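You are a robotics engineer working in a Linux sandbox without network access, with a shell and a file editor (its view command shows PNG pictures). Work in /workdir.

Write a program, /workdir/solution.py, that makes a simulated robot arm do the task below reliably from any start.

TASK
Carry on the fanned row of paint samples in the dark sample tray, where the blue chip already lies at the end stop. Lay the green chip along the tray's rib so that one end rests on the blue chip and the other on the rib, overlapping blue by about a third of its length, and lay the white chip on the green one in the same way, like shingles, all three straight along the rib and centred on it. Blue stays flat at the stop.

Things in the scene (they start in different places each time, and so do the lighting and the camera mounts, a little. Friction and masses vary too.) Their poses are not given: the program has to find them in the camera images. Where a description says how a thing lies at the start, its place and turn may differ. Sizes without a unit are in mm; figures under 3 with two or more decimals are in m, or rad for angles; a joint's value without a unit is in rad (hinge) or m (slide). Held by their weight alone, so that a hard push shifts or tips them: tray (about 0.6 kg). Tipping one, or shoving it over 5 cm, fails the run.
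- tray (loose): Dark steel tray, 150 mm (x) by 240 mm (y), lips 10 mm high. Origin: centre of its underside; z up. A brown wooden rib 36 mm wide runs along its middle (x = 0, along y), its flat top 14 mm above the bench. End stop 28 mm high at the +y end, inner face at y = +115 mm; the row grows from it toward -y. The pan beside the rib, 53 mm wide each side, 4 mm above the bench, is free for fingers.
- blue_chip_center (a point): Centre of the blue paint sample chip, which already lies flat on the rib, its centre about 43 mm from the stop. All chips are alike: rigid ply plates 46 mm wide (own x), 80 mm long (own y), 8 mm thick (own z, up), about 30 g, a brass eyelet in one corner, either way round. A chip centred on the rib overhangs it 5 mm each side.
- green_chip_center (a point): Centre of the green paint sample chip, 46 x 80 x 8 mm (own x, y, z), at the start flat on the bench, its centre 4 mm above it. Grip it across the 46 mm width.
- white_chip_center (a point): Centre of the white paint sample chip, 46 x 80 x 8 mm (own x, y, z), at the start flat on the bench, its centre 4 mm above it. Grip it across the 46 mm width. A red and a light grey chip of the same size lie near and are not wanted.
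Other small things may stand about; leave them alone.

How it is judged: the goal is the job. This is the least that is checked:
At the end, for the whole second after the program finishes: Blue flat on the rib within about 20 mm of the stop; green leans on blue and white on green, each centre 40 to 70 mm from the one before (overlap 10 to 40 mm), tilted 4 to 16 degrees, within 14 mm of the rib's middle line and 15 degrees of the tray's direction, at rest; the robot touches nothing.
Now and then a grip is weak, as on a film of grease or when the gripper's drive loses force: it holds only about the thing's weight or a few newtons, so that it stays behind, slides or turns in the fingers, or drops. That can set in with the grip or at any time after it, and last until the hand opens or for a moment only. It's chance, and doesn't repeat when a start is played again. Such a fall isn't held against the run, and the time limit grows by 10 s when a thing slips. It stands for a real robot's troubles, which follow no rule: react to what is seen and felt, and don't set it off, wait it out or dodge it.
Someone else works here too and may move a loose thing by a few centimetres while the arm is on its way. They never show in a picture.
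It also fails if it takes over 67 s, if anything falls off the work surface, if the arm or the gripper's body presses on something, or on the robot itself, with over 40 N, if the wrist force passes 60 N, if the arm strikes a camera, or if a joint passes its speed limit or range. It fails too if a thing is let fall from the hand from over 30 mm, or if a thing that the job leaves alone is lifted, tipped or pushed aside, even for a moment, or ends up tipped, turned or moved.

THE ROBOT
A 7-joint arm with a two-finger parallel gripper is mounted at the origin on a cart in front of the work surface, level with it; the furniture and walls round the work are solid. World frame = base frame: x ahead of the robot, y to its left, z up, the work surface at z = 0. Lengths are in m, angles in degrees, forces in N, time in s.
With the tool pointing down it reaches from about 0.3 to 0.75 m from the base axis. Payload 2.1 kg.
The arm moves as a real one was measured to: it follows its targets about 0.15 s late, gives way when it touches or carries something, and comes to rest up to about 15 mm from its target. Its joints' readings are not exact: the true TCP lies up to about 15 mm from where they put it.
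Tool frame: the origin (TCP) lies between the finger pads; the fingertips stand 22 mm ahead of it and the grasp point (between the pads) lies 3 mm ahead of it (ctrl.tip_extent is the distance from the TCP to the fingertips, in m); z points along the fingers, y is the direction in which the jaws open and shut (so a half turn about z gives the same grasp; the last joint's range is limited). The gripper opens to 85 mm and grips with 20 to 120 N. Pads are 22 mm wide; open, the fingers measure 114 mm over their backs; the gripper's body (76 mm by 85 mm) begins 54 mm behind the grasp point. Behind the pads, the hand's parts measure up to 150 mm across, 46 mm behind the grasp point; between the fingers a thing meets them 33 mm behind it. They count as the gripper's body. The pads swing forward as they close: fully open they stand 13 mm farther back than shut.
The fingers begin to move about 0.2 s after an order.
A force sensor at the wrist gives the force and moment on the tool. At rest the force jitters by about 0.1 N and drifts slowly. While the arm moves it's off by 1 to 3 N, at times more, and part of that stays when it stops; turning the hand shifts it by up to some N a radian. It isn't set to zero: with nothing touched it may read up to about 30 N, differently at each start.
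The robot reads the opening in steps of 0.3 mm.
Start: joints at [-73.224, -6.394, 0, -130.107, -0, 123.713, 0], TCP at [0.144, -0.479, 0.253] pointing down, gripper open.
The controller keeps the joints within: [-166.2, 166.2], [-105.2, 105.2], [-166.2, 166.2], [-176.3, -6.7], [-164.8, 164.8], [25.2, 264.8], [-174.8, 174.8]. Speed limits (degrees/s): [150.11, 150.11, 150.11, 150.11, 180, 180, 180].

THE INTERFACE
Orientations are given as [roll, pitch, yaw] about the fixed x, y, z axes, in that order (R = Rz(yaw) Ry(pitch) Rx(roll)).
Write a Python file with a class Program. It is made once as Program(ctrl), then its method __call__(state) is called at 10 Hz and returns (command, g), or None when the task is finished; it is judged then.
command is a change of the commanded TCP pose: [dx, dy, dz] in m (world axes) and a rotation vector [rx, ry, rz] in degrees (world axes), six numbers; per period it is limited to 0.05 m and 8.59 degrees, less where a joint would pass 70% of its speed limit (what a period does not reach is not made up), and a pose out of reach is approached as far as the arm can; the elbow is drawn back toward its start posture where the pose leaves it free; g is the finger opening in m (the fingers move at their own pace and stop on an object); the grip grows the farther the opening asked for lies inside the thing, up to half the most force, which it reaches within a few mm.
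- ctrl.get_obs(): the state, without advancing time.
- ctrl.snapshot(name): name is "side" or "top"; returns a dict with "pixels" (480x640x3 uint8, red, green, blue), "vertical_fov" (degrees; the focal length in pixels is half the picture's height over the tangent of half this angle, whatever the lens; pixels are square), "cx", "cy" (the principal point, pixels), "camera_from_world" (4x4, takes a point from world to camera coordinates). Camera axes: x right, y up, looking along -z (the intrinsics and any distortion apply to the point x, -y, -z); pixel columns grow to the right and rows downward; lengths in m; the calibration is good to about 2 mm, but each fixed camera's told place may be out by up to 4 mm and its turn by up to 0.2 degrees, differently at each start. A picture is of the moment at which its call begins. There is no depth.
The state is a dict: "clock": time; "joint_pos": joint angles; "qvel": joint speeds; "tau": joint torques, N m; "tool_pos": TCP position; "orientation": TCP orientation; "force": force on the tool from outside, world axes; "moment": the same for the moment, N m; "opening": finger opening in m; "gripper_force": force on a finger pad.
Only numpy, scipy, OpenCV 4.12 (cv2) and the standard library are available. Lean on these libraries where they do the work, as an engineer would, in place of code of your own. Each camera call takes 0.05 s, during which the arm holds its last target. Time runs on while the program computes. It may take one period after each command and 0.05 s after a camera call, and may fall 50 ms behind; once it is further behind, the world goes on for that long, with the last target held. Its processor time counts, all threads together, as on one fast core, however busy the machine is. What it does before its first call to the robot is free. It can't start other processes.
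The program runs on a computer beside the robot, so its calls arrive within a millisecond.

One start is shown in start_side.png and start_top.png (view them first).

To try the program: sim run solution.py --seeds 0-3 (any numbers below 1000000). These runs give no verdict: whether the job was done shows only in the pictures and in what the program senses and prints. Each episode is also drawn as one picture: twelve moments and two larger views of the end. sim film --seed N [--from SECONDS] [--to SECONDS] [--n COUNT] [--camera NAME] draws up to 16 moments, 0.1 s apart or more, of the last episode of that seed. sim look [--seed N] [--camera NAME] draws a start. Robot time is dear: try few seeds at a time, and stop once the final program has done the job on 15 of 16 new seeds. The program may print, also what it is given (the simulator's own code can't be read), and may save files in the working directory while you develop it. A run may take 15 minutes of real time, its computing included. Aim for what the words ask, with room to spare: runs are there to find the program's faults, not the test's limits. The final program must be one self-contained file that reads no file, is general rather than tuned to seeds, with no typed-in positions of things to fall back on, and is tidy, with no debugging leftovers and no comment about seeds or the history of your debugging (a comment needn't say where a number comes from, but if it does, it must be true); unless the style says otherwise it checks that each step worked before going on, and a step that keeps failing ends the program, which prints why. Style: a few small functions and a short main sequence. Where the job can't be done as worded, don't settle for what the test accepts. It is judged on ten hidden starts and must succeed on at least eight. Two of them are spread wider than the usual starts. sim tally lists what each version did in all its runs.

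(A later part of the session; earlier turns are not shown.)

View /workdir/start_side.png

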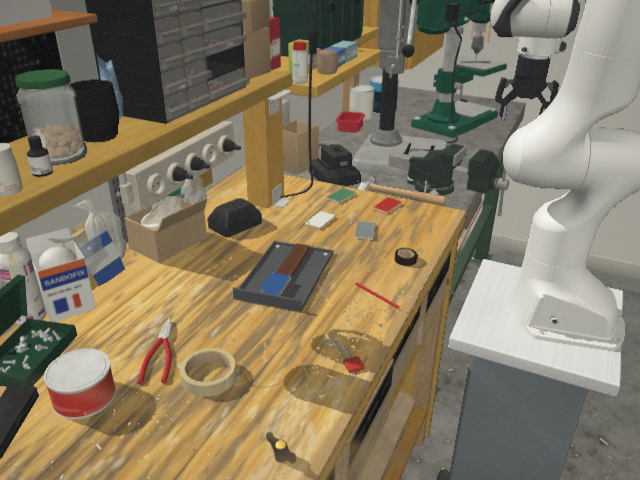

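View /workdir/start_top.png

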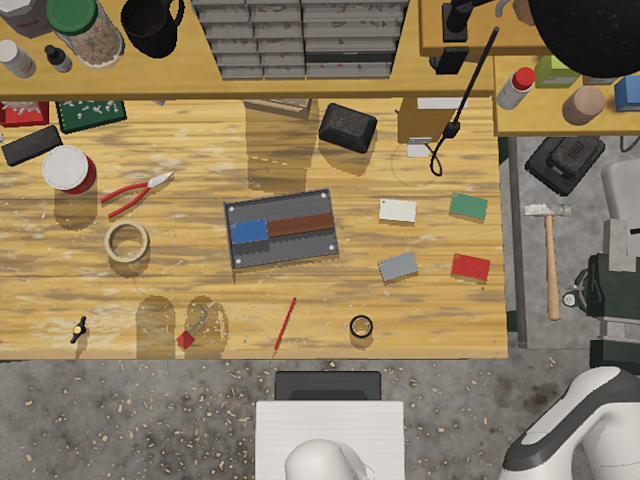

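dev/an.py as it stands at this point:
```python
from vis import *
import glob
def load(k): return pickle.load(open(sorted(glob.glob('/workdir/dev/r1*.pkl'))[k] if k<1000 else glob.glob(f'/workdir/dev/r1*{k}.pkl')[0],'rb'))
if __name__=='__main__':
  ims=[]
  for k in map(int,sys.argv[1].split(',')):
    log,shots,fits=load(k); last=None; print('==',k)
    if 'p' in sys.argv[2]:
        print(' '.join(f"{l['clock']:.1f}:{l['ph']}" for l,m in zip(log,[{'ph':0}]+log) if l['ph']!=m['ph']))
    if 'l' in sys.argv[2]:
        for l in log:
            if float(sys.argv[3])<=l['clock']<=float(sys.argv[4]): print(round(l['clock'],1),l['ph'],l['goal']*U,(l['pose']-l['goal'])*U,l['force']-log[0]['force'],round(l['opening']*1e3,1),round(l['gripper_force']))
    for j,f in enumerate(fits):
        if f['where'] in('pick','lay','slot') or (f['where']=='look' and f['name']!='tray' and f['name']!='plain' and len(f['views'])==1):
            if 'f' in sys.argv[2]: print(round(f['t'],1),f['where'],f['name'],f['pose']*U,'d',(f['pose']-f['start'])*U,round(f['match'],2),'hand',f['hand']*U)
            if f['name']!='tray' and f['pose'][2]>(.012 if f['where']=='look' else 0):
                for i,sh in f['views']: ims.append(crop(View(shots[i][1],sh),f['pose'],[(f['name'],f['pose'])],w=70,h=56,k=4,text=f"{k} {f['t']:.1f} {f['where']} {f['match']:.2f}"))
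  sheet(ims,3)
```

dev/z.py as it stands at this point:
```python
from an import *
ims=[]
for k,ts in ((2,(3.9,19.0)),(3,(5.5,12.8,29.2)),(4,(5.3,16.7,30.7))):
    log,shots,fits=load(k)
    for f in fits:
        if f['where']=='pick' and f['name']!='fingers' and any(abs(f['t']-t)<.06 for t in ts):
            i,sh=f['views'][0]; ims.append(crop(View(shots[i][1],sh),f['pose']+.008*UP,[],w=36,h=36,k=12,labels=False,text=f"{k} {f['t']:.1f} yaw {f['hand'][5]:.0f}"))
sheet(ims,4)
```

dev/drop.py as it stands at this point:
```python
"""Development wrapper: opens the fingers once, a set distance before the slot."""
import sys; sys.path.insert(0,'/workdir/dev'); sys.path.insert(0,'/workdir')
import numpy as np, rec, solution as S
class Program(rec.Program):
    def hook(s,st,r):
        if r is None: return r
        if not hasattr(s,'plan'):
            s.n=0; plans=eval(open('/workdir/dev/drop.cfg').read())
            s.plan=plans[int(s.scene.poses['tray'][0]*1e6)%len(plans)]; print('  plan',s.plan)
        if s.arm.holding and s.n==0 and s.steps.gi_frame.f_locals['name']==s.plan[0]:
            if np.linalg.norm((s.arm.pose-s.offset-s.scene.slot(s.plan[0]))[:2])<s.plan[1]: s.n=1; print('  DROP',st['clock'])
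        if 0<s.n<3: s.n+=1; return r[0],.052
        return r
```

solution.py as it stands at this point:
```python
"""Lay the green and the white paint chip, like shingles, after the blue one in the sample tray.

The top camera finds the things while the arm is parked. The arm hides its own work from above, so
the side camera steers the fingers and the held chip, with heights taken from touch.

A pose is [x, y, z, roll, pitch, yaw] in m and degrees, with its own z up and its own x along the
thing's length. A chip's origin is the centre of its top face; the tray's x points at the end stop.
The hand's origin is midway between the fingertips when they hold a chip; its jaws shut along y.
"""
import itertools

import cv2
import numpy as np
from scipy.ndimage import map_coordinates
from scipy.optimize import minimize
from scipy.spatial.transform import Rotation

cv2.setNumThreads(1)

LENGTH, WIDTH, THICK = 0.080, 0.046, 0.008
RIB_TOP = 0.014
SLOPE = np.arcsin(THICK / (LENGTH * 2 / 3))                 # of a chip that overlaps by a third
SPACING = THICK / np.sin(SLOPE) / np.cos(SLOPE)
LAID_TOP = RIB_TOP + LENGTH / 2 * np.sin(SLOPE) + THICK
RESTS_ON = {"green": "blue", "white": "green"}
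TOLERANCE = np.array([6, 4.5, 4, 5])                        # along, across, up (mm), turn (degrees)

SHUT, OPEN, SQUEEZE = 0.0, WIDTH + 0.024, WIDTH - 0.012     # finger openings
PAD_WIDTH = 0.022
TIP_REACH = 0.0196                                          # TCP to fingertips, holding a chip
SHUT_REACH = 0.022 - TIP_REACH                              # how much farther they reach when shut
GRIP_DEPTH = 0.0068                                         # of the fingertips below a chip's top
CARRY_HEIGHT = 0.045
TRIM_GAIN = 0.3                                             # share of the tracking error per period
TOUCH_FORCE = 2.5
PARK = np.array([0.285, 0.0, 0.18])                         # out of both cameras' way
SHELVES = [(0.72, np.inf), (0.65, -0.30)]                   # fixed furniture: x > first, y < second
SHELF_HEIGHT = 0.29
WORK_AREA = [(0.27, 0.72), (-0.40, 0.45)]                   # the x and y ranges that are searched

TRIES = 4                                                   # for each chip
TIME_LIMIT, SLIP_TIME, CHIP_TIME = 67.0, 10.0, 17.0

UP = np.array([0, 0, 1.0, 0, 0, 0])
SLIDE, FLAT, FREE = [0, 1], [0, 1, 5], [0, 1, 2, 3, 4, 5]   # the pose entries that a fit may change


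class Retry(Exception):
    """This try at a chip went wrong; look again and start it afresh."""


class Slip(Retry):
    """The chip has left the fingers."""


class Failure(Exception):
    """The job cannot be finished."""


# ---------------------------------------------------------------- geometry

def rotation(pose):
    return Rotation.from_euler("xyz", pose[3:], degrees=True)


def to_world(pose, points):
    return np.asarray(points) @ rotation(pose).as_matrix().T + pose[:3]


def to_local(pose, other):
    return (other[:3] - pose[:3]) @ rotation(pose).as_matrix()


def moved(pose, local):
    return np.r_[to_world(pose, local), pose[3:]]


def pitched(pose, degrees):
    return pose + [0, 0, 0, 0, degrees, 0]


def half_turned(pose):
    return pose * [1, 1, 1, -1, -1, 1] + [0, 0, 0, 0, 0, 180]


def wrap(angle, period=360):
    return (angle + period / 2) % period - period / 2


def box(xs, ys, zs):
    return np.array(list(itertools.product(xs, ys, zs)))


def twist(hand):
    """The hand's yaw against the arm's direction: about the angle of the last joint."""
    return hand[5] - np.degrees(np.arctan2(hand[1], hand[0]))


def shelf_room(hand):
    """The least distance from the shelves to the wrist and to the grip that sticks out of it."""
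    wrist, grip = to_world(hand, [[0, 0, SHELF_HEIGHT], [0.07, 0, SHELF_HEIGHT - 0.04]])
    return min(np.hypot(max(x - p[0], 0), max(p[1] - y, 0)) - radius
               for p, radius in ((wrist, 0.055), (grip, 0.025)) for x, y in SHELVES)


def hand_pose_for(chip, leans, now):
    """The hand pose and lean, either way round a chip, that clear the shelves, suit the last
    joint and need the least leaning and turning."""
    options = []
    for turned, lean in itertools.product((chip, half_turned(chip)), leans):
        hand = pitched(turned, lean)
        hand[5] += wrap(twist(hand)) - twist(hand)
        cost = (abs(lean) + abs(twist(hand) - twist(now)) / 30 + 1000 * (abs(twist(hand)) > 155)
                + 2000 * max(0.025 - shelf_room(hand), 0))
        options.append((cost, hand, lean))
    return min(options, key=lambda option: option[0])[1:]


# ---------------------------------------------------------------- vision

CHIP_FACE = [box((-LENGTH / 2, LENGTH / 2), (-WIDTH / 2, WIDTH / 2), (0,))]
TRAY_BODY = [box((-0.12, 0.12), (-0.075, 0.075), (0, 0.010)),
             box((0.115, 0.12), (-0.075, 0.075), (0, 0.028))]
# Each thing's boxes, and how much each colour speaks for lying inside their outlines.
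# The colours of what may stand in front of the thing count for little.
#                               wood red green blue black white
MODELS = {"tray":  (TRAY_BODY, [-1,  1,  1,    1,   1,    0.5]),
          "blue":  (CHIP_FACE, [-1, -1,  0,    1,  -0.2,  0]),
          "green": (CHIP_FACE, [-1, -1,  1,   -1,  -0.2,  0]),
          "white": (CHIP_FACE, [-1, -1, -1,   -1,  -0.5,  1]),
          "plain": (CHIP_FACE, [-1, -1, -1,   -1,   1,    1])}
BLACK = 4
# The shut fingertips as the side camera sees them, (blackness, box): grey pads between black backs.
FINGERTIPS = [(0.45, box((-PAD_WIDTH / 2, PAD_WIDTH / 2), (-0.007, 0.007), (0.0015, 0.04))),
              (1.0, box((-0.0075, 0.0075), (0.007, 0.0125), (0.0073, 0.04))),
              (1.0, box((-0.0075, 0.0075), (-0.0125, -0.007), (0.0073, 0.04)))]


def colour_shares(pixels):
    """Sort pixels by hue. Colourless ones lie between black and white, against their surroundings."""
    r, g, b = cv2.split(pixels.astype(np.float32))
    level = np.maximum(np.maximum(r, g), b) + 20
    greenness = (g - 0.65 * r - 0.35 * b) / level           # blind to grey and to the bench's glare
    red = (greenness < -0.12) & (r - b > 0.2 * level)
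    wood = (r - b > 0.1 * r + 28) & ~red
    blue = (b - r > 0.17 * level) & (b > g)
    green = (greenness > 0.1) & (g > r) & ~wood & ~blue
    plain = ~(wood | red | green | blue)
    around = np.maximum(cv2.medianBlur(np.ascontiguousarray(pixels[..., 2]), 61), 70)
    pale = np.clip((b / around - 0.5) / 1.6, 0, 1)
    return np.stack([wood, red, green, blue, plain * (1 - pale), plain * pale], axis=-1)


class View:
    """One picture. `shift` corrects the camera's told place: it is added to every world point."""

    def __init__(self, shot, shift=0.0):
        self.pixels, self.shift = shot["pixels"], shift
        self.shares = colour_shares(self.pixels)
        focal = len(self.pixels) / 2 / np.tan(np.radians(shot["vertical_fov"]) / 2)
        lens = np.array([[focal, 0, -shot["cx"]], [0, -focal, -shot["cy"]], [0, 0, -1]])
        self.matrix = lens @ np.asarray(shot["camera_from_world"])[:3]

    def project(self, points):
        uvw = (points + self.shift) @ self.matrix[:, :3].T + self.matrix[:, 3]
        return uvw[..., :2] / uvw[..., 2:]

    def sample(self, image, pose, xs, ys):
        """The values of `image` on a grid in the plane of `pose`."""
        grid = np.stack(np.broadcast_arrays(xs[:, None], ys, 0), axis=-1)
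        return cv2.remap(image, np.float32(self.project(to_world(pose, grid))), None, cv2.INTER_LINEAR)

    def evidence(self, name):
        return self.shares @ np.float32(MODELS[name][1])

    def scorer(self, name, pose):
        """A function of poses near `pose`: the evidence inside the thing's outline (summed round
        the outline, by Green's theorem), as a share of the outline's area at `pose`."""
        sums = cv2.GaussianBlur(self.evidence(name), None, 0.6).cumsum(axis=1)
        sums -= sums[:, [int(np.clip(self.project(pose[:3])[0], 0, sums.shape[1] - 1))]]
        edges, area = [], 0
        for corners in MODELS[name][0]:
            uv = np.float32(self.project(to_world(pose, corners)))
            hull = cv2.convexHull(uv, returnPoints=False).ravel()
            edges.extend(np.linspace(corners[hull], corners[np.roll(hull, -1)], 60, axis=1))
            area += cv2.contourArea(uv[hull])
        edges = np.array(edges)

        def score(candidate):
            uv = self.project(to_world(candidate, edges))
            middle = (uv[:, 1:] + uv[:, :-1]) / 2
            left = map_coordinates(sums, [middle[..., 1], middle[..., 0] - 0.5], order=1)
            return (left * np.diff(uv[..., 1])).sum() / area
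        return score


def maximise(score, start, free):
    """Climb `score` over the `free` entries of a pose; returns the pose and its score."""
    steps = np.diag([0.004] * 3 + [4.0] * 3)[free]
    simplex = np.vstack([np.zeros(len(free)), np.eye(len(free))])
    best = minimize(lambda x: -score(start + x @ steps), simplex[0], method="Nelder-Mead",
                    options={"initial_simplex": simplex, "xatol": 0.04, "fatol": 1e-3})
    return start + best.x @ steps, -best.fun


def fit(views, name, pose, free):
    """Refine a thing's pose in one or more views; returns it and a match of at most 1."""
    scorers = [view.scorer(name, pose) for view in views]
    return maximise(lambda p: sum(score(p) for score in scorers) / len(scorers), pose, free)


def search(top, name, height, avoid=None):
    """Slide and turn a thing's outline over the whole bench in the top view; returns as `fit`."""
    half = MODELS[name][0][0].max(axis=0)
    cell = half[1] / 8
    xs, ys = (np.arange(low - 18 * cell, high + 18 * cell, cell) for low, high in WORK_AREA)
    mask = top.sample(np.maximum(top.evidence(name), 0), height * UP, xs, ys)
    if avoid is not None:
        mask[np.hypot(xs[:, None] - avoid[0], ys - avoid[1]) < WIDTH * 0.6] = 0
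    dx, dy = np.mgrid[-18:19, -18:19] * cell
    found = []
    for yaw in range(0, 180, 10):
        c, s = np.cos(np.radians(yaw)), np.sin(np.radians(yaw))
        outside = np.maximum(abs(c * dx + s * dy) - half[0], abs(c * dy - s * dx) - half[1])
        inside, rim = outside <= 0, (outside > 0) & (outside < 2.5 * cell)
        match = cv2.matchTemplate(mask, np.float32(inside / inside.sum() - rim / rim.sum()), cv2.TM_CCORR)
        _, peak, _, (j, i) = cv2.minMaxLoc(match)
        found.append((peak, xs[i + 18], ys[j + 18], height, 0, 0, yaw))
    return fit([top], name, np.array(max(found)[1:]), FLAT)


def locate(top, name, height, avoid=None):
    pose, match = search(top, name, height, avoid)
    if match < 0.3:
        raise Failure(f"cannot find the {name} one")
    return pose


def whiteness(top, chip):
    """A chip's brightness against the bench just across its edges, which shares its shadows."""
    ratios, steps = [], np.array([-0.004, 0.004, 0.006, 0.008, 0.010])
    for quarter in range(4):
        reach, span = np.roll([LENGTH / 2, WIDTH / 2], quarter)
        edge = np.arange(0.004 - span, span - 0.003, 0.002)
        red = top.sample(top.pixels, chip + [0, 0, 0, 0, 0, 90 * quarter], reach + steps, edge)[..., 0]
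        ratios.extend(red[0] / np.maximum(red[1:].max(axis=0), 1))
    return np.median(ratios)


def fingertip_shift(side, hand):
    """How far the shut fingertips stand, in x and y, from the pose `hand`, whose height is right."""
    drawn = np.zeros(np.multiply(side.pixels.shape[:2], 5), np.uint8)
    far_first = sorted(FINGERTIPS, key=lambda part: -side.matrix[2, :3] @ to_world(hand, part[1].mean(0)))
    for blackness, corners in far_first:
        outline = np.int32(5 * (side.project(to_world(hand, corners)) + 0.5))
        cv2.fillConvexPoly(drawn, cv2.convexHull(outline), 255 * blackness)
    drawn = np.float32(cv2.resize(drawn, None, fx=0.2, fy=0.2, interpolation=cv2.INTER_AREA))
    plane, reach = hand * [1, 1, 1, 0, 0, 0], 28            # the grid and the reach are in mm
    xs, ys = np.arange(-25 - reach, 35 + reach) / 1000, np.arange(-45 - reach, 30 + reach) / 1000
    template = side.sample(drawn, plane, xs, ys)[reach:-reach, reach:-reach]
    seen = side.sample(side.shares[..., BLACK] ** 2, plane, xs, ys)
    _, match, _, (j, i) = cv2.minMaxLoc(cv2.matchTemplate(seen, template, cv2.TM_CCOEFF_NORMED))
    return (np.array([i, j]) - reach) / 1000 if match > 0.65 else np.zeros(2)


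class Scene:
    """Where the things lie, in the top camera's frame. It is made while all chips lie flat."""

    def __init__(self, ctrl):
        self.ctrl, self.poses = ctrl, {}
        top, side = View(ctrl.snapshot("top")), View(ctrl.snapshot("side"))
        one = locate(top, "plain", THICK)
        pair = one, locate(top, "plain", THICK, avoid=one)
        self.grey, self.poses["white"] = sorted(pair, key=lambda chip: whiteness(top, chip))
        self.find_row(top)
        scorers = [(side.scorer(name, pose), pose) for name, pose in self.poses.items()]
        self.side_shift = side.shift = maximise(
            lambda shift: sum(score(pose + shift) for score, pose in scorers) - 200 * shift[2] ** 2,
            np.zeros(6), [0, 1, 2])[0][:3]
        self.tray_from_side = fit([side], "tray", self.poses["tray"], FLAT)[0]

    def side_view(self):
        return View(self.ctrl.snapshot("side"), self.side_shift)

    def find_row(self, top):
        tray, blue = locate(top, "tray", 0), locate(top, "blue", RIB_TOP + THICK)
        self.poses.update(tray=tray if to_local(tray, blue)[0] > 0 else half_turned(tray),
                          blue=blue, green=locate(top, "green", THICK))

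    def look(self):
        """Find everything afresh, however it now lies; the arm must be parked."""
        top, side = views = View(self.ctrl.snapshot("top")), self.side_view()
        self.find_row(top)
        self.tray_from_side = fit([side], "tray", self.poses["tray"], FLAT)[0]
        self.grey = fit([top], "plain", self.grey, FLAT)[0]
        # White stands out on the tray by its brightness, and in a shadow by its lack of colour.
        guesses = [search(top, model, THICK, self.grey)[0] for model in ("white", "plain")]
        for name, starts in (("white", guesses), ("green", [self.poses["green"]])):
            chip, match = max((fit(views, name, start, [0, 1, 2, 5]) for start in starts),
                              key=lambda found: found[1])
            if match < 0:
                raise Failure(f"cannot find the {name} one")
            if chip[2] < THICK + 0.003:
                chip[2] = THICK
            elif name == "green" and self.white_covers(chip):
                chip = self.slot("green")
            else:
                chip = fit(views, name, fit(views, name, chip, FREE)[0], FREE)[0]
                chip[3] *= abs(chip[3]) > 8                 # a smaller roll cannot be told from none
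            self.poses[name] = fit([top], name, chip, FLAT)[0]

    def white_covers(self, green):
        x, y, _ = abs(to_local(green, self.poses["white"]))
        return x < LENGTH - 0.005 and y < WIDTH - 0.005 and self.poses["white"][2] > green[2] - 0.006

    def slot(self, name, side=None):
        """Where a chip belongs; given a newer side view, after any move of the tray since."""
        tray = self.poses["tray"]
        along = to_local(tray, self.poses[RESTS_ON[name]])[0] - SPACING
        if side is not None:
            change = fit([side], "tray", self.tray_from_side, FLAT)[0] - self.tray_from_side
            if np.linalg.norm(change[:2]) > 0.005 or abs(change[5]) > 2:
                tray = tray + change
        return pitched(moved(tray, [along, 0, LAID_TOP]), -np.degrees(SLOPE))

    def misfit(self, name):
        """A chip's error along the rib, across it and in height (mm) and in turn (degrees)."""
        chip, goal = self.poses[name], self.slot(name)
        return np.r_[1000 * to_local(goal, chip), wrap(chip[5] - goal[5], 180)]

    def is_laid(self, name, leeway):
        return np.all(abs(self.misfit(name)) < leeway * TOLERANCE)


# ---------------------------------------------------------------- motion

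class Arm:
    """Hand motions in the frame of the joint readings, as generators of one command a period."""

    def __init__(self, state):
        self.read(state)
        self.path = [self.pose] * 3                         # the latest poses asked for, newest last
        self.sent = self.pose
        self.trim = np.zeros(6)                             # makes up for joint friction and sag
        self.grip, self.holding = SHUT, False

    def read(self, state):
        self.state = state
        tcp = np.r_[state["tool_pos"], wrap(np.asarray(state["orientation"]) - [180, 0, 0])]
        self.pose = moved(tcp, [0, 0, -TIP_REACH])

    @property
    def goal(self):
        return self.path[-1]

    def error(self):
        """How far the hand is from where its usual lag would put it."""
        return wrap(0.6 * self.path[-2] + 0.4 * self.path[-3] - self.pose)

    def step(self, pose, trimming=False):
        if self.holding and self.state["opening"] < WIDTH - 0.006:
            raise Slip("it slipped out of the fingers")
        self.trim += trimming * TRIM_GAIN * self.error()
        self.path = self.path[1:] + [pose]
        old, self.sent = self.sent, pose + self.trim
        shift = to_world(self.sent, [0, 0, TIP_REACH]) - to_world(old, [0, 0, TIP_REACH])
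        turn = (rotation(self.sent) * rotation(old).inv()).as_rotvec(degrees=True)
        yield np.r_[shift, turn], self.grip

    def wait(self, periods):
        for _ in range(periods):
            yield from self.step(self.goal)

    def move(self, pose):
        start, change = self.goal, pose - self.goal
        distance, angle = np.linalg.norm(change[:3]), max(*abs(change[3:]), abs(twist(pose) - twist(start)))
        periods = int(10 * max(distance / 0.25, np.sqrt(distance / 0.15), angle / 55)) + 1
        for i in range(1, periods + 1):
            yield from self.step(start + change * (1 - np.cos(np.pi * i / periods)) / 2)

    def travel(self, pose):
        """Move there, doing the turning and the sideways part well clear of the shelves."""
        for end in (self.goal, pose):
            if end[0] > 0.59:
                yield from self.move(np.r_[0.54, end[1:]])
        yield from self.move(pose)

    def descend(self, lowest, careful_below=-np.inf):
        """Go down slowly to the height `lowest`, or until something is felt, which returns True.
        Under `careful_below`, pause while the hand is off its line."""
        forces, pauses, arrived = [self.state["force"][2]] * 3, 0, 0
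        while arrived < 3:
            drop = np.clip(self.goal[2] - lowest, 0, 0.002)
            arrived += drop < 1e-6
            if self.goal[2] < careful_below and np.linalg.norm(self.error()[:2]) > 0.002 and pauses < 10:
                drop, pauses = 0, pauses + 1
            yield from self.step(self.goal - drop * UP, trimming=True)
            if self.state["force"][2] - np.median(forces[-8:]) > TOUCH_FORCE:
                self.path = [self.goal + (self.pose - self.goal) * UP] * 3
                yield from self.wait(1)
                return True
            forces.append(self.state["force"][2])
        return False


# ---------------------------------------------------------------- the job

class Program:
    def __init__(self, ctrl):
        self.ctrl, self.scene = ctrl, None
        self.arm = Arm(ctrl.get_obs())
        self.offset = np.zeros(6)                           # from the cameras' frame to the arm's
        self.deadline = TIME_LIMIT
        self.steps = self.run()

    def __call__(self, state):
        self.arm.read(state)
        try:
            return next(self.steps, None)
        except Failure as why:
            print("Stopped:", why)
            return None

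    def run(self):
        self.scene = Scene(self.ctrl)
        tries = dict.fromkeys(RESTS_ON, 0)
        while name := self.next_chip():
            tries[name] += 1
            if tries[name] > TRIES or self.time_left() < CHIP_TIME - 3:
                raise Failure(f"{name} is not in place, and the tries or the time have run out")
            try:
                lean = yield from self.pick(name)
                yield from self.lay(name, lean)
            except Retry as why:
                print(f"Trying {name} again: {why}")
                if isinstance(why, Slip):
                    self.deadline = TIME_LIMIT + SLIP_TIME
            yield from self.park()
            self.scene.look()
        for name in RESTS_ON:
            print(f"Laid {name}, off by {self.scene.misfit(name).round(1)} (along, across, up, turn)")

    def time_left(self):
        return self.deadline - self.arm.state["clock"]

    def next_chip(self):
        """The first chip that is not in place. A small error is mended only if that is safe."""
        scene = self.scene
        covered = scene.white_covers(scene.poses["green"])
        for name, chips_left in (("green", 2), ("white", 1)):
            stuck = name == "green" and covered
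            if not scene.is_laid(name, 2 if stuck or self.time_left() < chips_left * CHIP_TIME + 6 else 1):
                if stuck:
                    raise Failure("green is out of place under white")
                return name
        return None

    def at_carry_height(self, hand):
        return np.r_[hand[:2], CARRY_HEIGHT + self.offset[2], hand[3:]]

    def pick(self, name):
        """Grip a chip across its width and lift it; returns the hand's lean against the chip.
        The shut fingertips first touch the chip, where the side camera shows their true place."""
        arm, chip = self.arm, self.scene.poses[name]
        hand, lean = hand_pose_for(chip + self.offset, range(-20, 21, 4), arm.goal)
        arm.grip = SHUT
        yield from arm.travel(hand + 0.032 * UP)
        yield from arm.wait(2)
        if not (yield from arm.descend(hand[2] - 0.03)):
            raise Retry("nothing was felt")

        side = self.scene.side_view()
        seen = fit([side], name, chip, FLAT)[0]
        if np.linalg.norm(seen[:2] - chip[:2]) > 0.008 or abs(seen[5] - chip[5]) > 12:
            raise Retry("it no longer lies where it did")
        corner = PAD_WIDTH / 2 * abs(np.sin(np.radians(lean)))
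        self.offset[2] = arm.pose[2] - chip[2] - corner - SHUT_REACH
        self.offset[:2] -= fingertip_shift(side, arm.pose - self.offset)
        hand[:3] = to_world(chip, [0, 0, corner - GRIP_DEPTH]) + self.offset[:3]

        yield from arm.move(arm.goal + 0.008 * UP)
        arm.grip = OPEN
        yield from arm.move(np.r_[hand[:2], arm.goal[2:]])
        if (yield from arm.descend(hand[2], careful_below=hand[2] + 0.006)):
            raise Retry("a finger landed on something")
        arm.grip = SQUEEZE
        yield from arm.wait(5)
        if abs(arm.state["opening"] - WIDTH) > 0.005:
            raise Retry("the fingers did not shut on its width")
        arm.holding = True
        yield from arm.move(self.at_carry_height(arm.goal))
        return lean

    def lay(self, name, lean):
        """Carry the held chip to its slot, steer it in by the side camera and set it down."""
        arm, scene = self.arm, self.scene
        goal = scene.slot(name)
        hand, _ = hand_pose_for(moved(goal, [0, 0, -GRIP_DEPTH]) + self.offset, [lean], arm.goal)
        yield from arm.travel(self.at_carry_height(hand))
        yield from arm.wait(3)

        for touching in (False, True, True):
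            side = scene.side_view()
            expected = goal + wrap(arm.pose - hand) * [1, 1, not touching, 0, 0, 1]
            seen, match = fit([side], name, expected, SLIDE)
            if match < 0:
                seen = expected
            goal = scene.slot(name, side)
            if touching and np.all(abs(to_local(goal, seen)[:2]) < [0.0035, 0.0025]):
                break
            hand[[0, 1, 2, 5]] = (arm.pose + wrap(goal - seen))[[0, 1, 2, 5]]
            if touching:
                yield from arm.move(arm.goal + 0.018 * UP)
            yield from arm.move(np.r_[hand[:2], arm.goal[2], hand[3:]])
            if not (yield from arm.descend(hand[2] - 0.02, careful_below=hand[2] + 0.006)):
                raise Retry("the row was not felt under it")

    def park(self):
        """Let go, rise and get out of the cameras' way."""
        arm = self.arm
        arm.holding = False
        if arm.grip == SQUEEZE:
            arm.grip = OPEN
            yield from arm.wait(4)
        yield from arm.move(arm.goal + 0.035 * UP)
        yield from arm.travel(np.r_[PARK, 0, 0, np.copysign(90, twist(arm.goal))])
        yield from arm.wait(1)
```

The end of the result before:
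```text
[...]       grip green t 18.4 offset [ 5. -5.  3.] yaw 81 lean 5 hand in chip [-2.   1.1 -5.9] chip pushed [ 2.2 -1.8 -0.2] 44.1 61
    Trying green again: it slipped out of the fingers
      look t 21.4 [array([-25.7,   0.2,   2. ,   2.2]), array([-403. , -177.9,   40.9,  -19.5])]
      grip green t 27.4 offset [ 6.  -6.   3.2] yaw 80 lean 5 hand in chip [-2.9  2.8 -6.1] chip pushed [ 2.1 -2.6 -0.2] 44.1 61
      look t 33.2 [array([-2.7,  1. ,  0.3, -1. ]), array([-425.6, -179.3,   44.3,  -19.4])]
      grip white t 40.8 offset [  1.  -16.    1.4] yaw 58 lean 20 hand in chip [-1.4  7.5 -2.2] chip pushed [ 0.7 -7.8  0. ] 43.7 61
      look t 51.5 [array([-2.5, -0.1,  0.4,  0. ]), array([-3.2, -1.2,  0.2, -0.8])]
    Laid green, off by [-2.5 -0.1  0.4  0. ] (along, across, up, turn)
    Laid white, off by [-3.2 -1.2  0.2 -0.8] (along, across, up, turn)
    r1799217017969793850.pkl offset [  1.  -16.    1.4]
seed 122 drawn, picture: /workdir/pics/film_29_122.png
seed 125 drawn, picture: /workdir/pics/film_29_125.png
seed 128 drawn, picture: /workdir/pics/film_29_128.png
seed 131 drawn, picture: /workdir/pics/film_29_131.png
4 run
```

```bash
cd /workdir/dev; python3 an.py 17969793850 l 17 19.3; python3 an.py 6990957261 f | head -14; cat > z.py <<'E'
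from an import *
ims=[]
for k in (6990957261,2385713156):
    log,shots,fits=load(k)
    for f in [f for f in fits if f['name']=='tray' and f['where']=='search'][::2]:
        i,sh=f['views'][0]; ims.append(crop(View(shots[i][1],sh),f['pose'],[('tray',f['pose'])],w=140,h=100,k=4,text=f"{k} {f['t']:.1f} {f['pose']*U}"))
sheet(ims,1,'m2.png'); ims=[]
for k in (17969793850,2385713156):
    log,shots,fits=load(k)
    for f in fits:
        if f['name']=='fingers':
            i,sh=f['views'][0]; ims.append(crop(View(shots[i][1],sh),f['pose']+.008*UP,[('fingers',f['pose'])],w=40,h=40,k=7,text=f"{f['t']:.1f}"))
sheet(ims,3)
E
python3 z.py
```

View /workdir/dev/m.png

View /workdir/dev/m2.png

```text
== 17969793850
17.1 pick/descend [531.5 199.7  29.3   0.    4.7 -98.6] [ 2.2  0.8  6.4  0.7  0.3 -0.4] [-0.5 -0.1 -0.1] 58.0 0
17.2 pick/descend [531.5 199.7  27.3   0.    4.7 -98.6] [ 2.1  0.7  8.1  0.7  0.3 -0.4] [-0.3 -0.1  0. ] 69.8 0
17.3 pick/descend [531.5 199.7  25.3   0.    4.7 -98.6] [ 1.4  0.4  8.6  0.6  0.2 -0.4] [-0.4 -0.1 -0.3] 69.8 0
17.4 pick/descend [531.5 199.7  23.3   0.    4.7 -98.6] [-0.1  0.   7.8  0.3  0.1 -0.4] [-0.  -0.4  0.1] 69.8 0
17.5 pick/descend [531.5 199.7  22.1   0.    4.7 -98.6] [-1.9 -0.5  5.5 -0.  -0.  -0.5] [-0.7  0.2 -0.2] 69.8 0
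17.6 pick/descend [531.5 199.7  22.1   0.    4.7 -98.6] [-3.6 -1.   2.2 -0.3 -0.2 -0.5] [ 0.3 -0.4  0.5] 69.8 0
17.7 pick/descend [531.5 199.7  22.1   0.    4.7 -98.6] [-4.1 -1.2 -0.  -0.5 -0.2 -0.4] [-0.4  0.2 -0.2] 69.8 0
17.8 pick/descend [531.5 199.7  22.1   0.    4.7 -98.6] [-3.3 -0.9 -0.9 -0.5 -0.2 -0.3] [ 0.2 -0.4  0.2] 69.8 0
17.9 pick/wait [531.5 199.7  22.1   0.    4.7 -98.6] [-1.9 -0.5 -0.6 -0.4 -0.2 -0.2] [-0.2 -0.5  0.3] 69.8 0
18.0 pick/wait [531.5 199.7  22.1   0.    4.7 -98.6] [-0.7 -0.2 -0.1 -0.3 -0.1 -0.1] [-0.2 -0.5  0. ] 69.8 0
18.1 pick/wait [531.5 199.7  22.1   0.    4.7 -98.6] [-0.3 -0.   0.2 -0.3 -0.1 -0. ] [-0.4 -0.4 -0. ] 69.8 0
18.2 pick/wait [531.5 199.7  22.1   0.    4.7 -98.6] [-0.3 -0.1  0.2 -0.3 -0.1  0. ] [-0.4 -0.3 -0.1] 57.0 0
18.3 pick/wait [531.5 199.7  22.1   0.    4.7 -98.6] [ 0.  -0.1  0.6 -0.2 -0.1  0. ] [-0.4  0.   0.3] 44.1 61
18.4 pick/move [531.5 199.7  24.6   0.    4.7 -98.6] [ 0.6  0.  -1.8 -0.2 -0.1  0. ] [-0.3 -0.3 -0. ] 44.1 61
18.5 pick/move [531.5 199.7  31.    0.    4.7 -98.6] [ 0.7  0.1 -8.3 -0.2 -0.1  0. ] [-0.  -0.2 -0.2] 44.7 32
18.6 pick/move [531.5 199.7  39.    0.    4.7 -98.6] [  0.7   0.1 -16.3  -0.2  -0.1   0. ] [-0.3 -0.3 -0.3] 45.8 3
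18.7 pick/move [531.5 199.7  45.5   0.    4.7 -98.6] [  2.3   0.8 -21.7  -0.   -0.    0.1] [-0.4 -0.1 -0.2] 46.1 2
18.8 pick/move [531.5 199.7  48.    0.    4.7 -98.6] [  5.9   2.  -20.3   0.4   0.2   0.1] [-1.  -0.4 -0.5] 46.1 1
18.9 park/wait [531.5 199.7  48.    0.    4.7 -98.6] [  9.1   3.  -13.7   0.9   0.4   0.2] [ 0.5 -0.5 -0.7] 35.9 0
19.0 park/wait [531.5 199.7  48.    0.    4.7 -98.6] [10.   3.2 -7.2  1.1  0.5  0.2] [ 0.2 -0.   0.3] 33.9 0
19.1 park/wait [531.5 199.7  48.    0.    4.7 -98.6] [10.   3.2 -3.7  1.   0.4  0.3] [-0.3 -0.1  0.6] 33.9 0
19.2 park/wait [531.5 199.7  48.    0.    4.7 -98.6] [ 9.6  3.  -3.5  1.   0.4  0.3] [-0.5 -0.  -0.1] 47.1 0
== 6990957261
5.0 pick green [ 537.  -364.6    8.     0.     0.     2.3] d [ -2.7 -27.    0.    0.    0.    2. ] 0.47 hand [ 540.1 -337.7    7.9    0.1    0.   179.9]
7.5 look white [ 559.7 -254.3    8.     0.     0.    15.4] d [-0.1 -0.   0.   0.   0.  -0. ] 0.78 hand [297.7  -7.5 178.4   0.3  -0.4 -92.5]
7.5 look green [ 537.3 -362.9    8.     0.     0.     0.2] d [ 0.6 -0.2  0.   0.   0.  -0.4] 0.86 hand [297.7  -7.5 178.4   0.3  -0.4 -92.5]
11.5 pick green [ 540.5 -365.4    8.     0.     0.     1.4] d [ 3.1 -2.5  0.   0.   0.   1.2] 0.61 hand [ 537.3 -362.5   14.6   -0.4   -0.4  179.9]
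11.5 pick fingers [ 534.3 -354.5   10.4   -0.4   -0.4  179.9] d [-3.  8.  0.  0.  0.  0.] 0 hand [ 537.3 -362.5   14.6   -0.4   -0.4  179.9]
16.6 lay green [504.2  61.   47.2   0.   -8.6  80.4] d [ 0.4 -2.6  0.   0.   0.   0. ] 0.69 hand [507.   56.6  44.6  -1.    9.  -99.6]
16.6 slot tray [496.4  48.3   0.    0.    0.   80.3] d [-0.  -0.6  0.   0.   0.   0.1] 0.87 hand [507.   56.6  44.6  -1.    9.  -99.6]
19.3 lay green [498.2  70.4  28.    0.   -8.6  80.1] d [-1.3  2.9  0.   0.   0.   0. ] 0.76 hand [502.3  63.1  23.4  -0.2   8.7 -99.9]
19.3 slot tray [496.5  48.2   0.    0.    0.   80.3] d [ 0.  -0.6  0.   0.   0.   0.1] 0.87 hand [502.3  63.1  23.4  -0.2   8.7 -99.9]
21.7 look white [ 559.7 -254.3    8.     0.     0.    15.3] d [-0.2 -0.   0.   0.   0.  -0.1] 0.78 hand [298.8   1.9 177.5   0.7   0.4 -90.9]
21.7 look green [495.5  69.9  28.1   0.   -7.5  78.6] d [-0.3 -0.2  0.   0.   0.  -0.2] 0.91 hand [298.8   1.9 177.5   0.7   0.4 -90.9]
25.8 pick white [ 561.7 -254.8    8.     0.     0.    17. ] d [ 2.  -0.6  0.   0.   0.   1.7] 0.55 hand [ 564.6 -262.8   14.3   -0.    -0.  -165. ]
25.8 pick fingers [ 560.6 -256.8   10.4   -0.    -0.  -165. ] d [-1. -2.  0.  0.  0.  0.] 0 hand [ 564.6 -262.8   14.3   -0.    -0.  -165. ]
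```

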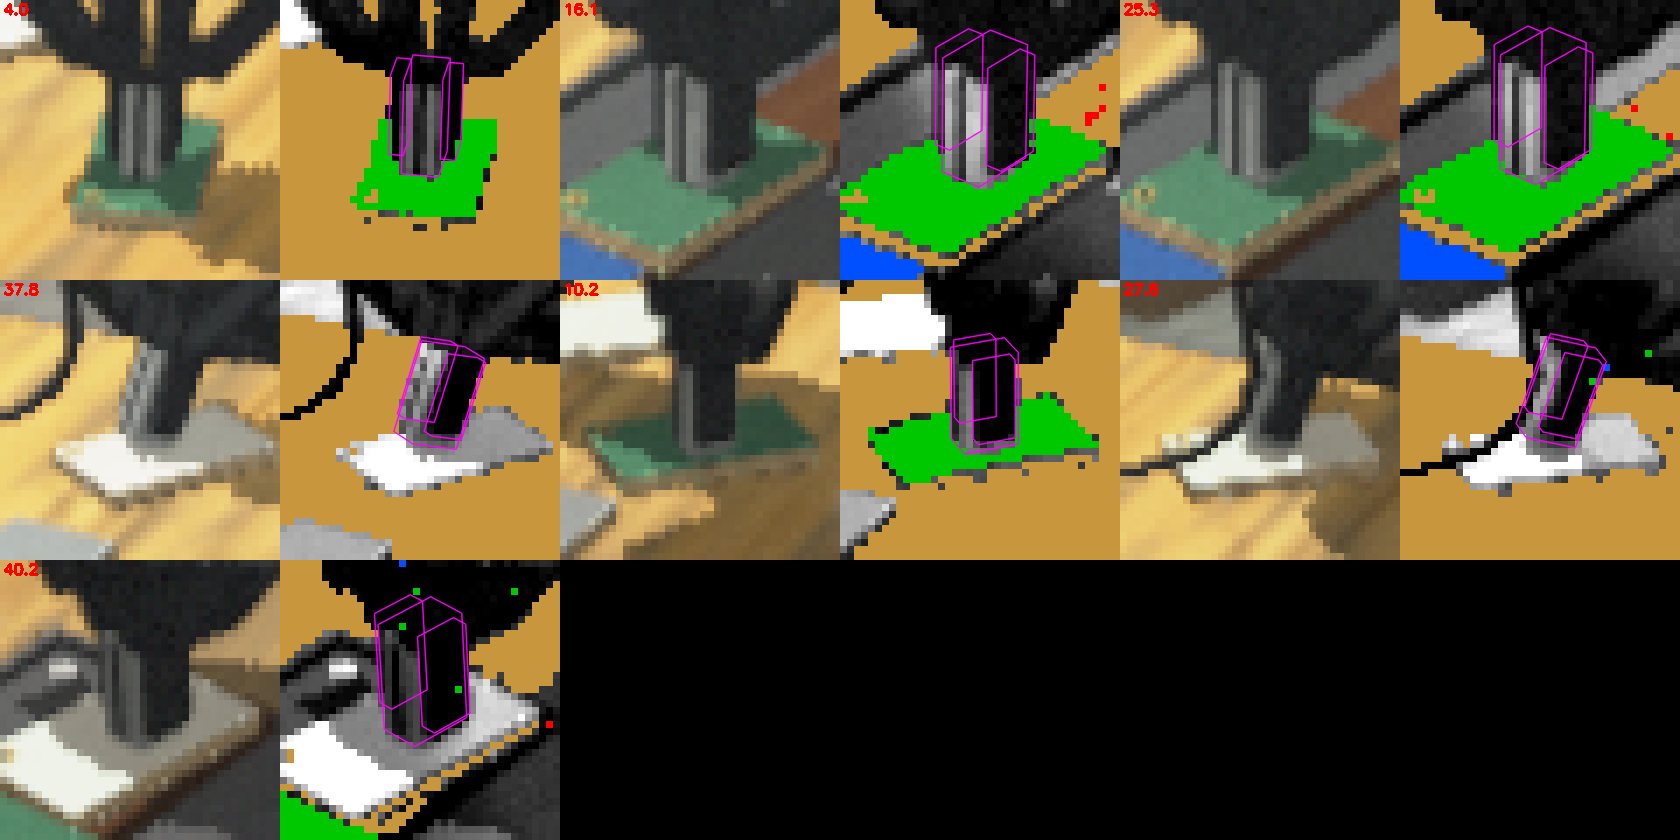

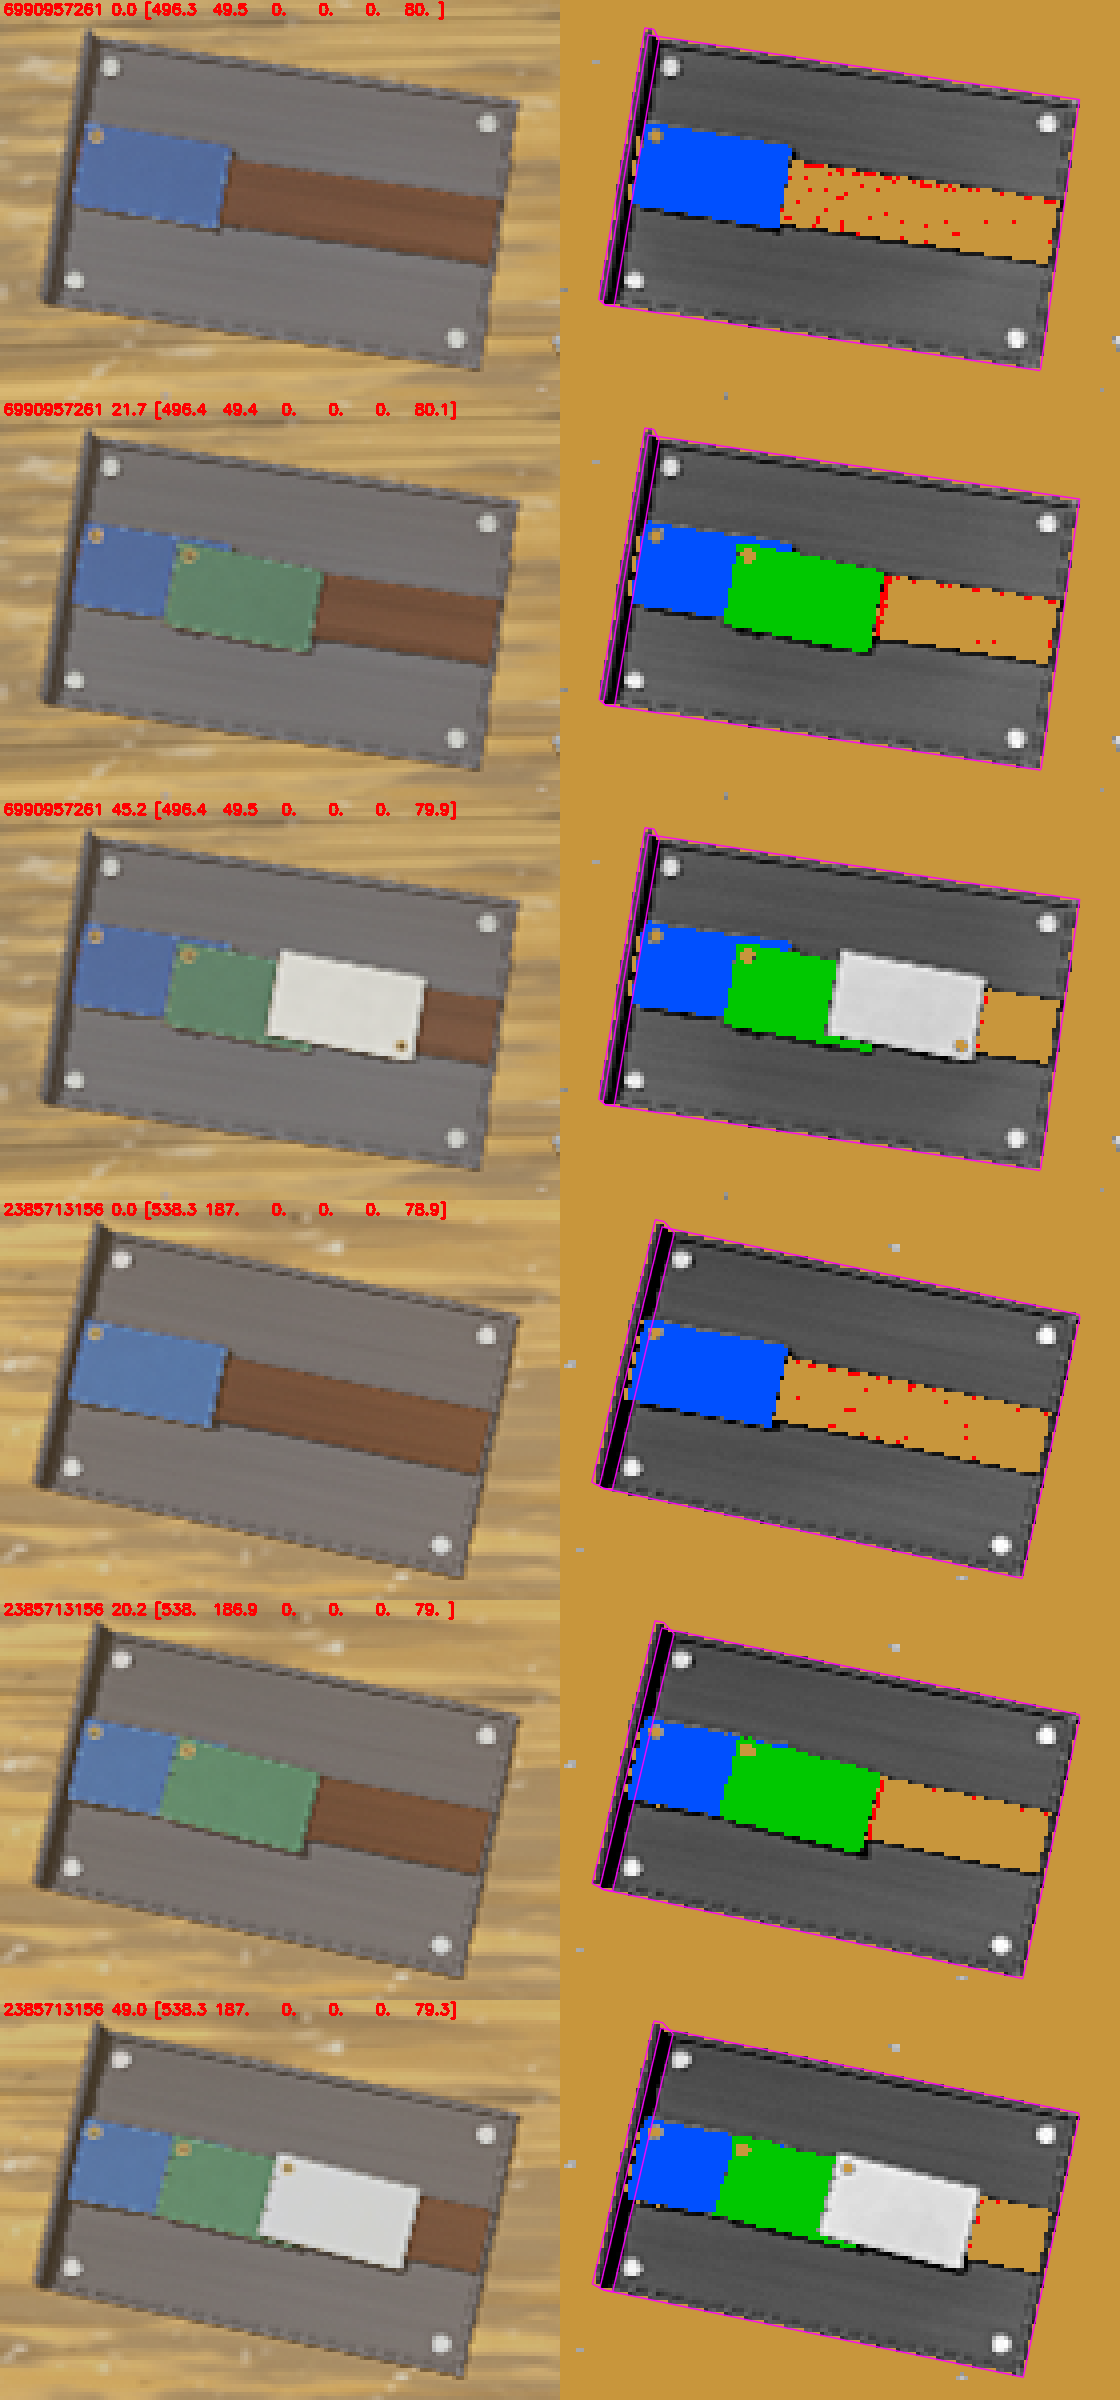

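```bash
cd /workdir; python3 - <<'E'
s=open('solution.py').read()
def cut(a,b,new):
    global s
    i=s.index(a); j=s.index(b,i) if b else len(s); s=s[:i]+new+s[j:]
def rep(a,b):
    global s
    assert s.count(a)==1,a; s=s.replace(a,b)
rep("PAD_WIDTH = 0.022\n","PAD_WIDTH, TIP_WIDTH = 0.022, 0.012                         # the tip's corners count as rounded\n")
rep("RIB_TOP = 0.014\n","RIB_TOP, STOP_FACE = 0.014, 0.115\n")
rep("box((0.115, 0.12)","box((STOP_FACE, 0.12)")
cut("        if np.linalg.norm(seen[:2] - chip[:2])","        yield from arm.move(arm.goal + 0.008",'''        if np.linalg.norm(seen[:2] - chip[:2]) > 0.010 or abs(seen[5] - chip[5]) > 12:
            raise Retry("it no longer lies where it did")
        corner = TIP_WIDTH / 2 * abs(np.sin(np.radians(lean)))
        offset = self.offset.copy()
        offset[2] = arm.pose[2] - chip[2] - corner - SHUT_REACH
        offset[:2] -= fingertip_shift(side, arm.pose - offset)
        hand[:3] = to_world((chip + seen) / 2, [0, 0, corner - GRIP_DEPTH]) + offset[:3]

''')
rep("        arm.holding = True\n","        arm.holding, self.offset = True, offset\n")
cut('''            if self.state["force"][2] - np.median''','''        return False''','''            free = np.median(forces[-8:])
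            if self.state["force"][2] - free > TOUCH_FORCE:
                self.path = [self.goal + (self.pose - self.goal) * UP] * 3
                yield from self.wait(1)
                if self.state["force"][2] - free > TOUCH_FORCE / 2:
                    return True
            forces.append(self.state["force"][2])
''')
cut("        x, y, _ = abs(to_local(green","    def slot",'''        white = self.poses["white"]
        return white[2] > THICK and np.all(abs(to_local(green, white)) < [LENGTH - 0.005, WIDTH, 0.02])

''')
rep('''        covered = scene.white_covers''','''        if STOP_FACE - to_local(scene.poses["tray"], scene.poses["blue"])[0] > LENGTH / 2 + 0.015:
            raise Failure("blue has left the stop")
        covered = scene.white_covers''')
rep("< [0.0035, 0.0025])","< [0.003, 0.002])")
open('solution.py','w').write(s)
E
cd dev; cat > t6.py <<'E'
from an import *
rng=np.random.default_rng(0); E=[]
for k in range(-8,0):
    log,shots,fits=load(k)
    for f in [f for f in fits if f['where']=='slot'][::2]:
        i,sh=f['views'][0]; v=View(shots[i][1],sh)
        for _ in range(4):
            a=rng.uniform(0,6.3); q=fit([v],'tray',f['start']+[.04*np.cos(a),.04*np.sin(a),0,0,0,rng.uniform(-10,10)],FLAT)[0]; E.append(((q-f['start'])*U)[FLAT])
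E=np.array(E); print(len(E),E.mean(0),abs(E).max(0),(abs(E)>4).any(1).sum())
E
python3 t6.py; cd ..; echo "[('green',.21),('white',.19),('green',.24),('white',.17)]" > dev/drop.cfg; sim run dev/drop.py --seeds 111,117,132,137
```

```text
76 [ 0.1 -0.6  0.1] [1.3 1.4 0.6] 0
seed 111: ran (42.68 s, 0.63 s of it while the program computed)
  peaks (forces smoothed over 0.04 s; joint_speed as a share of its limit): {'wrist_N': 14.86, 'joint_speed': 0.68}
  printed:
      plan ('green', 0.24)
      grip green t 6.2 offset [ 2.  -5.   2.8] yaw 156 lean 0 hand in chip [ 5.5 -2.1 -5.2] chip pushed [-3.7  2.2  0. ] 44.1 61
      DROP 7.4
    Trying green again: it slipped out of the fingers
      look t 10.3 [array([-145.3,   84.8,    8.3,   32.2]), array([-157.6,  136.5,    3.7,   79.9])]
      grip green t 17.2 offset [2.  0.  2.4] yaw 127 lean 1 hand in chip [-2.1  0.7 -5.4] chip pushed [-2.  -0.5 -0.1] 43.7 61
      look t 26.7 [array([0.6, 2.1, 1.2, 1.7]), array([-299.9,  140.5,   25.3,   79.2])]
      grip white t 33.4 offset [ 1.  -8.   3.6] yaw -5 lean 0 hand in chip [-1.6  4.1 -5.4] chip pushed [ 3.6 -5.6  0. ] 44.1 61
      look t 41.0 [array([ 1.2,  0.8, -0.2,  3.8]), array([ 0.7,  0.4,  0.5, -1.5])]
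    Laid green, off by [ 1.2  0.8 -0.2  3.8] (along, across, up, turn)
    Laid white, off by [ 0.7  0.4  0.5 -1.5] (along, across, up, turn)
    r1799217203534165980.pkl offset [ 1.  -8.   3.6]
seed 117: ran (59.17 s, 0.97 s of it while the program computed)
  peaks (forces smoothed over 0.04 s; joint_speed as a share of its limit): {'wrist_N': 7.68, 'joint_speed': 0.5}; upsets: ['green_chip was moved 29 mm at 1.0 s']
  printed:
      plan ('white', 0.17)
    Trying green again: it no longer lies where it did
      look t 5.8 [array([-440.1,   18.5,   46.5,  -11.3]), array([ 58.6, -86.8, -29.1, -66.3])]
      grip green t 11.9 offset [ 4. -9.  3.] yaw 74 lean 0 hand in chip [ 0.6  1.8 -6.6] chip pushed [-1.9 -5.   0. ] 44.1 62
      look t 18.9 [array([ 0.5,  3.4,  1.3, -0.7]), array([-380. ,  -86.9,   37.4,  -66.2])]
      grip white t 25.8 offset [  3. -10.   4.] yaw 19 lean 0 hand in chip [-2.8 -0.7 -5.4] chip pushed [ 3.8 -0.7  0. ] 44.1 61
      DROP 27.5333
    Trying white again: it slipped out of the fingers
      look t 30.3 [array([ 0.5,  3.4,  1.3, -0.6]), array([-55.6, -26.1,   1.6, -13.2])]
      grip white t 36.6 offset [ 7.  -9.   3.1] yaw 72 lean -3 hand in chip [-3.7  3.3 -5.8] chip pushed [ 3.9 -5.1  0.2] 43.4 61
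      look t 45.7 [array([ 1. , -0.5, -0.1,  0.6]), array([ 2.5,  7.5,  0.8, -0.2])]
      grip white t 51.7 offset [ 7.  -8.   1.3] yaw 85 lean 8 hand in chip [-0.5  3.5 -6.9] chip pushed [ 0.9 -3.6 -0.1] 44.1 61
      look t 57.6 [array([ 0.9, -1. , -0.1,  0.1]), array([ 0.8,  2.5,  1. , -1.8])]
    Laid green, off by [ 0.9 -1.  -0.1  0.1] (along, across, up, turn)
    Laid white, off by [ 0.8  2.5  1.  -1.8] (along, across, up, turn)
    r1799217240597505501.pkl offset [ 7.  -8.   1.3]
seed 132: ran (45.22 s, 0.72 s of it while the program computed)
  peaks (forces smoothed over 0.04 s; joint_speed as a share of its limit): {'wrist_N': 10.51, 'joint_speed': 0.49}
  printed:
      plan ('green', 0.21)
      grip green t 7.0 offset [-3.  -8.   3.4] yaw 110 lean 0 hand in chip [ 2.2 -0.8 -5. ] chip pushed [-4.1 -0.5  0. ] 44.1 61
      DROP 8.9083
    Trying green again: it slipped out of the fingers
      look t 11.8 [array([-79.2,  34.7,   2.1,   0. ]), array([-319.1,  -35.8,   28.2,   61.5])]
      grip green t 18.4 offset [-3.  -8.   0.8] yaw 103 lean -1 hand in chip [-3.9 -4.4 -7.7] chip pushed [3.8 3.3 0.8] 46.8 61
    Trying green again: it slipped out of the fingers
      look t 26.5 [array([-74.3,  41.6,  -8.9,  -0.1]), array([-476.8,  231. ,   52.1,   50.3])]
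    Trying green again: a finger landed on something
      look t 35.2 [array([-74.3,  41.3,  -9. ,   0. ]), array([-475.7,  235.1,   51.9,   49.9])]
    Trying green again: a finger landed on something
      look t 43.7 [array([-74.1,  41.6,  -9. ,   0.1]), array([-474. ,  241.5,   51.7,   49.4])]
    Stopped: green is not in place, and the tries or the time have run out
    r1799217243424416580.pkl offset [-3.  -8.   0.8]
seed 137: ran (44.62 s, 0.87 s of it while the program computed)
  peaks (forces smoothed over 0.04 s; joint_speed as a share of its limit): {'wrist_N': 10.23, 'joint_speed': 0.51}; upsets: ['green_chip was moved 26 mm at 1.4 s']
  printed:
      plan ('white', 0.19)
    Trying green again: it no longer lies where it did
      look t 6.4 [array([-225.5,  -75.8,   14. ,   25.1]), array([-15.1,  15.7, -17.9,  -2.8])]
      grip green t 12.6 offset [  7.  -13.    3.2] yaw 119 lean 0 hand in chip [ 3.7 -0.8 -5.5] chip pushed [-5.4 -1.5  0. ] 44.1 61
      look t 19.6 [array([-0.7,  1.3,  0. , -0.9]), array([-237.8,   14.9,   15.9,   -2.7])]
      grip white t 26.4 offset [  6.  -10.    3.1] yaw 91 lean 0 hand in chip [ 2.1  0.6 -6. ] chip pushed [-3.7 -2.9  0. ] 44.1 61
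      DROP 27.6667
    Trying white again: it slipped out of the fingers
      look t 30.4 [array([-0.7,  1.5,  0. , -0.8]), array([-95.1,  -3.5,   4.8,   3.1])]
      grip white t 36.7 offset [  6.  -11.    1.9] yaw 97 lean 14 hand in chip [ 0.1 -0.9 -7.2] chip pushed [-1.1  0.7  0.3] 44.1 61
      look t 43.0 [array([-0.2,  1.4,  0. , -2.6]), array([-1.2,  0.1,  0.1, -1.7])]
    Laid green, off by [-0.2  1.4  0.  -2.6] (along, across, up, turn)
    Laid white, off by [-1.2  0.1  0.1 -1.7] (along, across, up, turn)
    r1799217213932862576.pkl offset [  6.  -11.    1.9]
seed 111 drawn, picture: /workdir/pics/film_33_111.png
seed 117 drawn, picture: /workdir/pics/film_33_117.png
seed 132 drawn, picture: /workdir/pics/film_33_132.png
seed 137 drawn, picture: /workdir/pics/film_33_137.png
4 run
```

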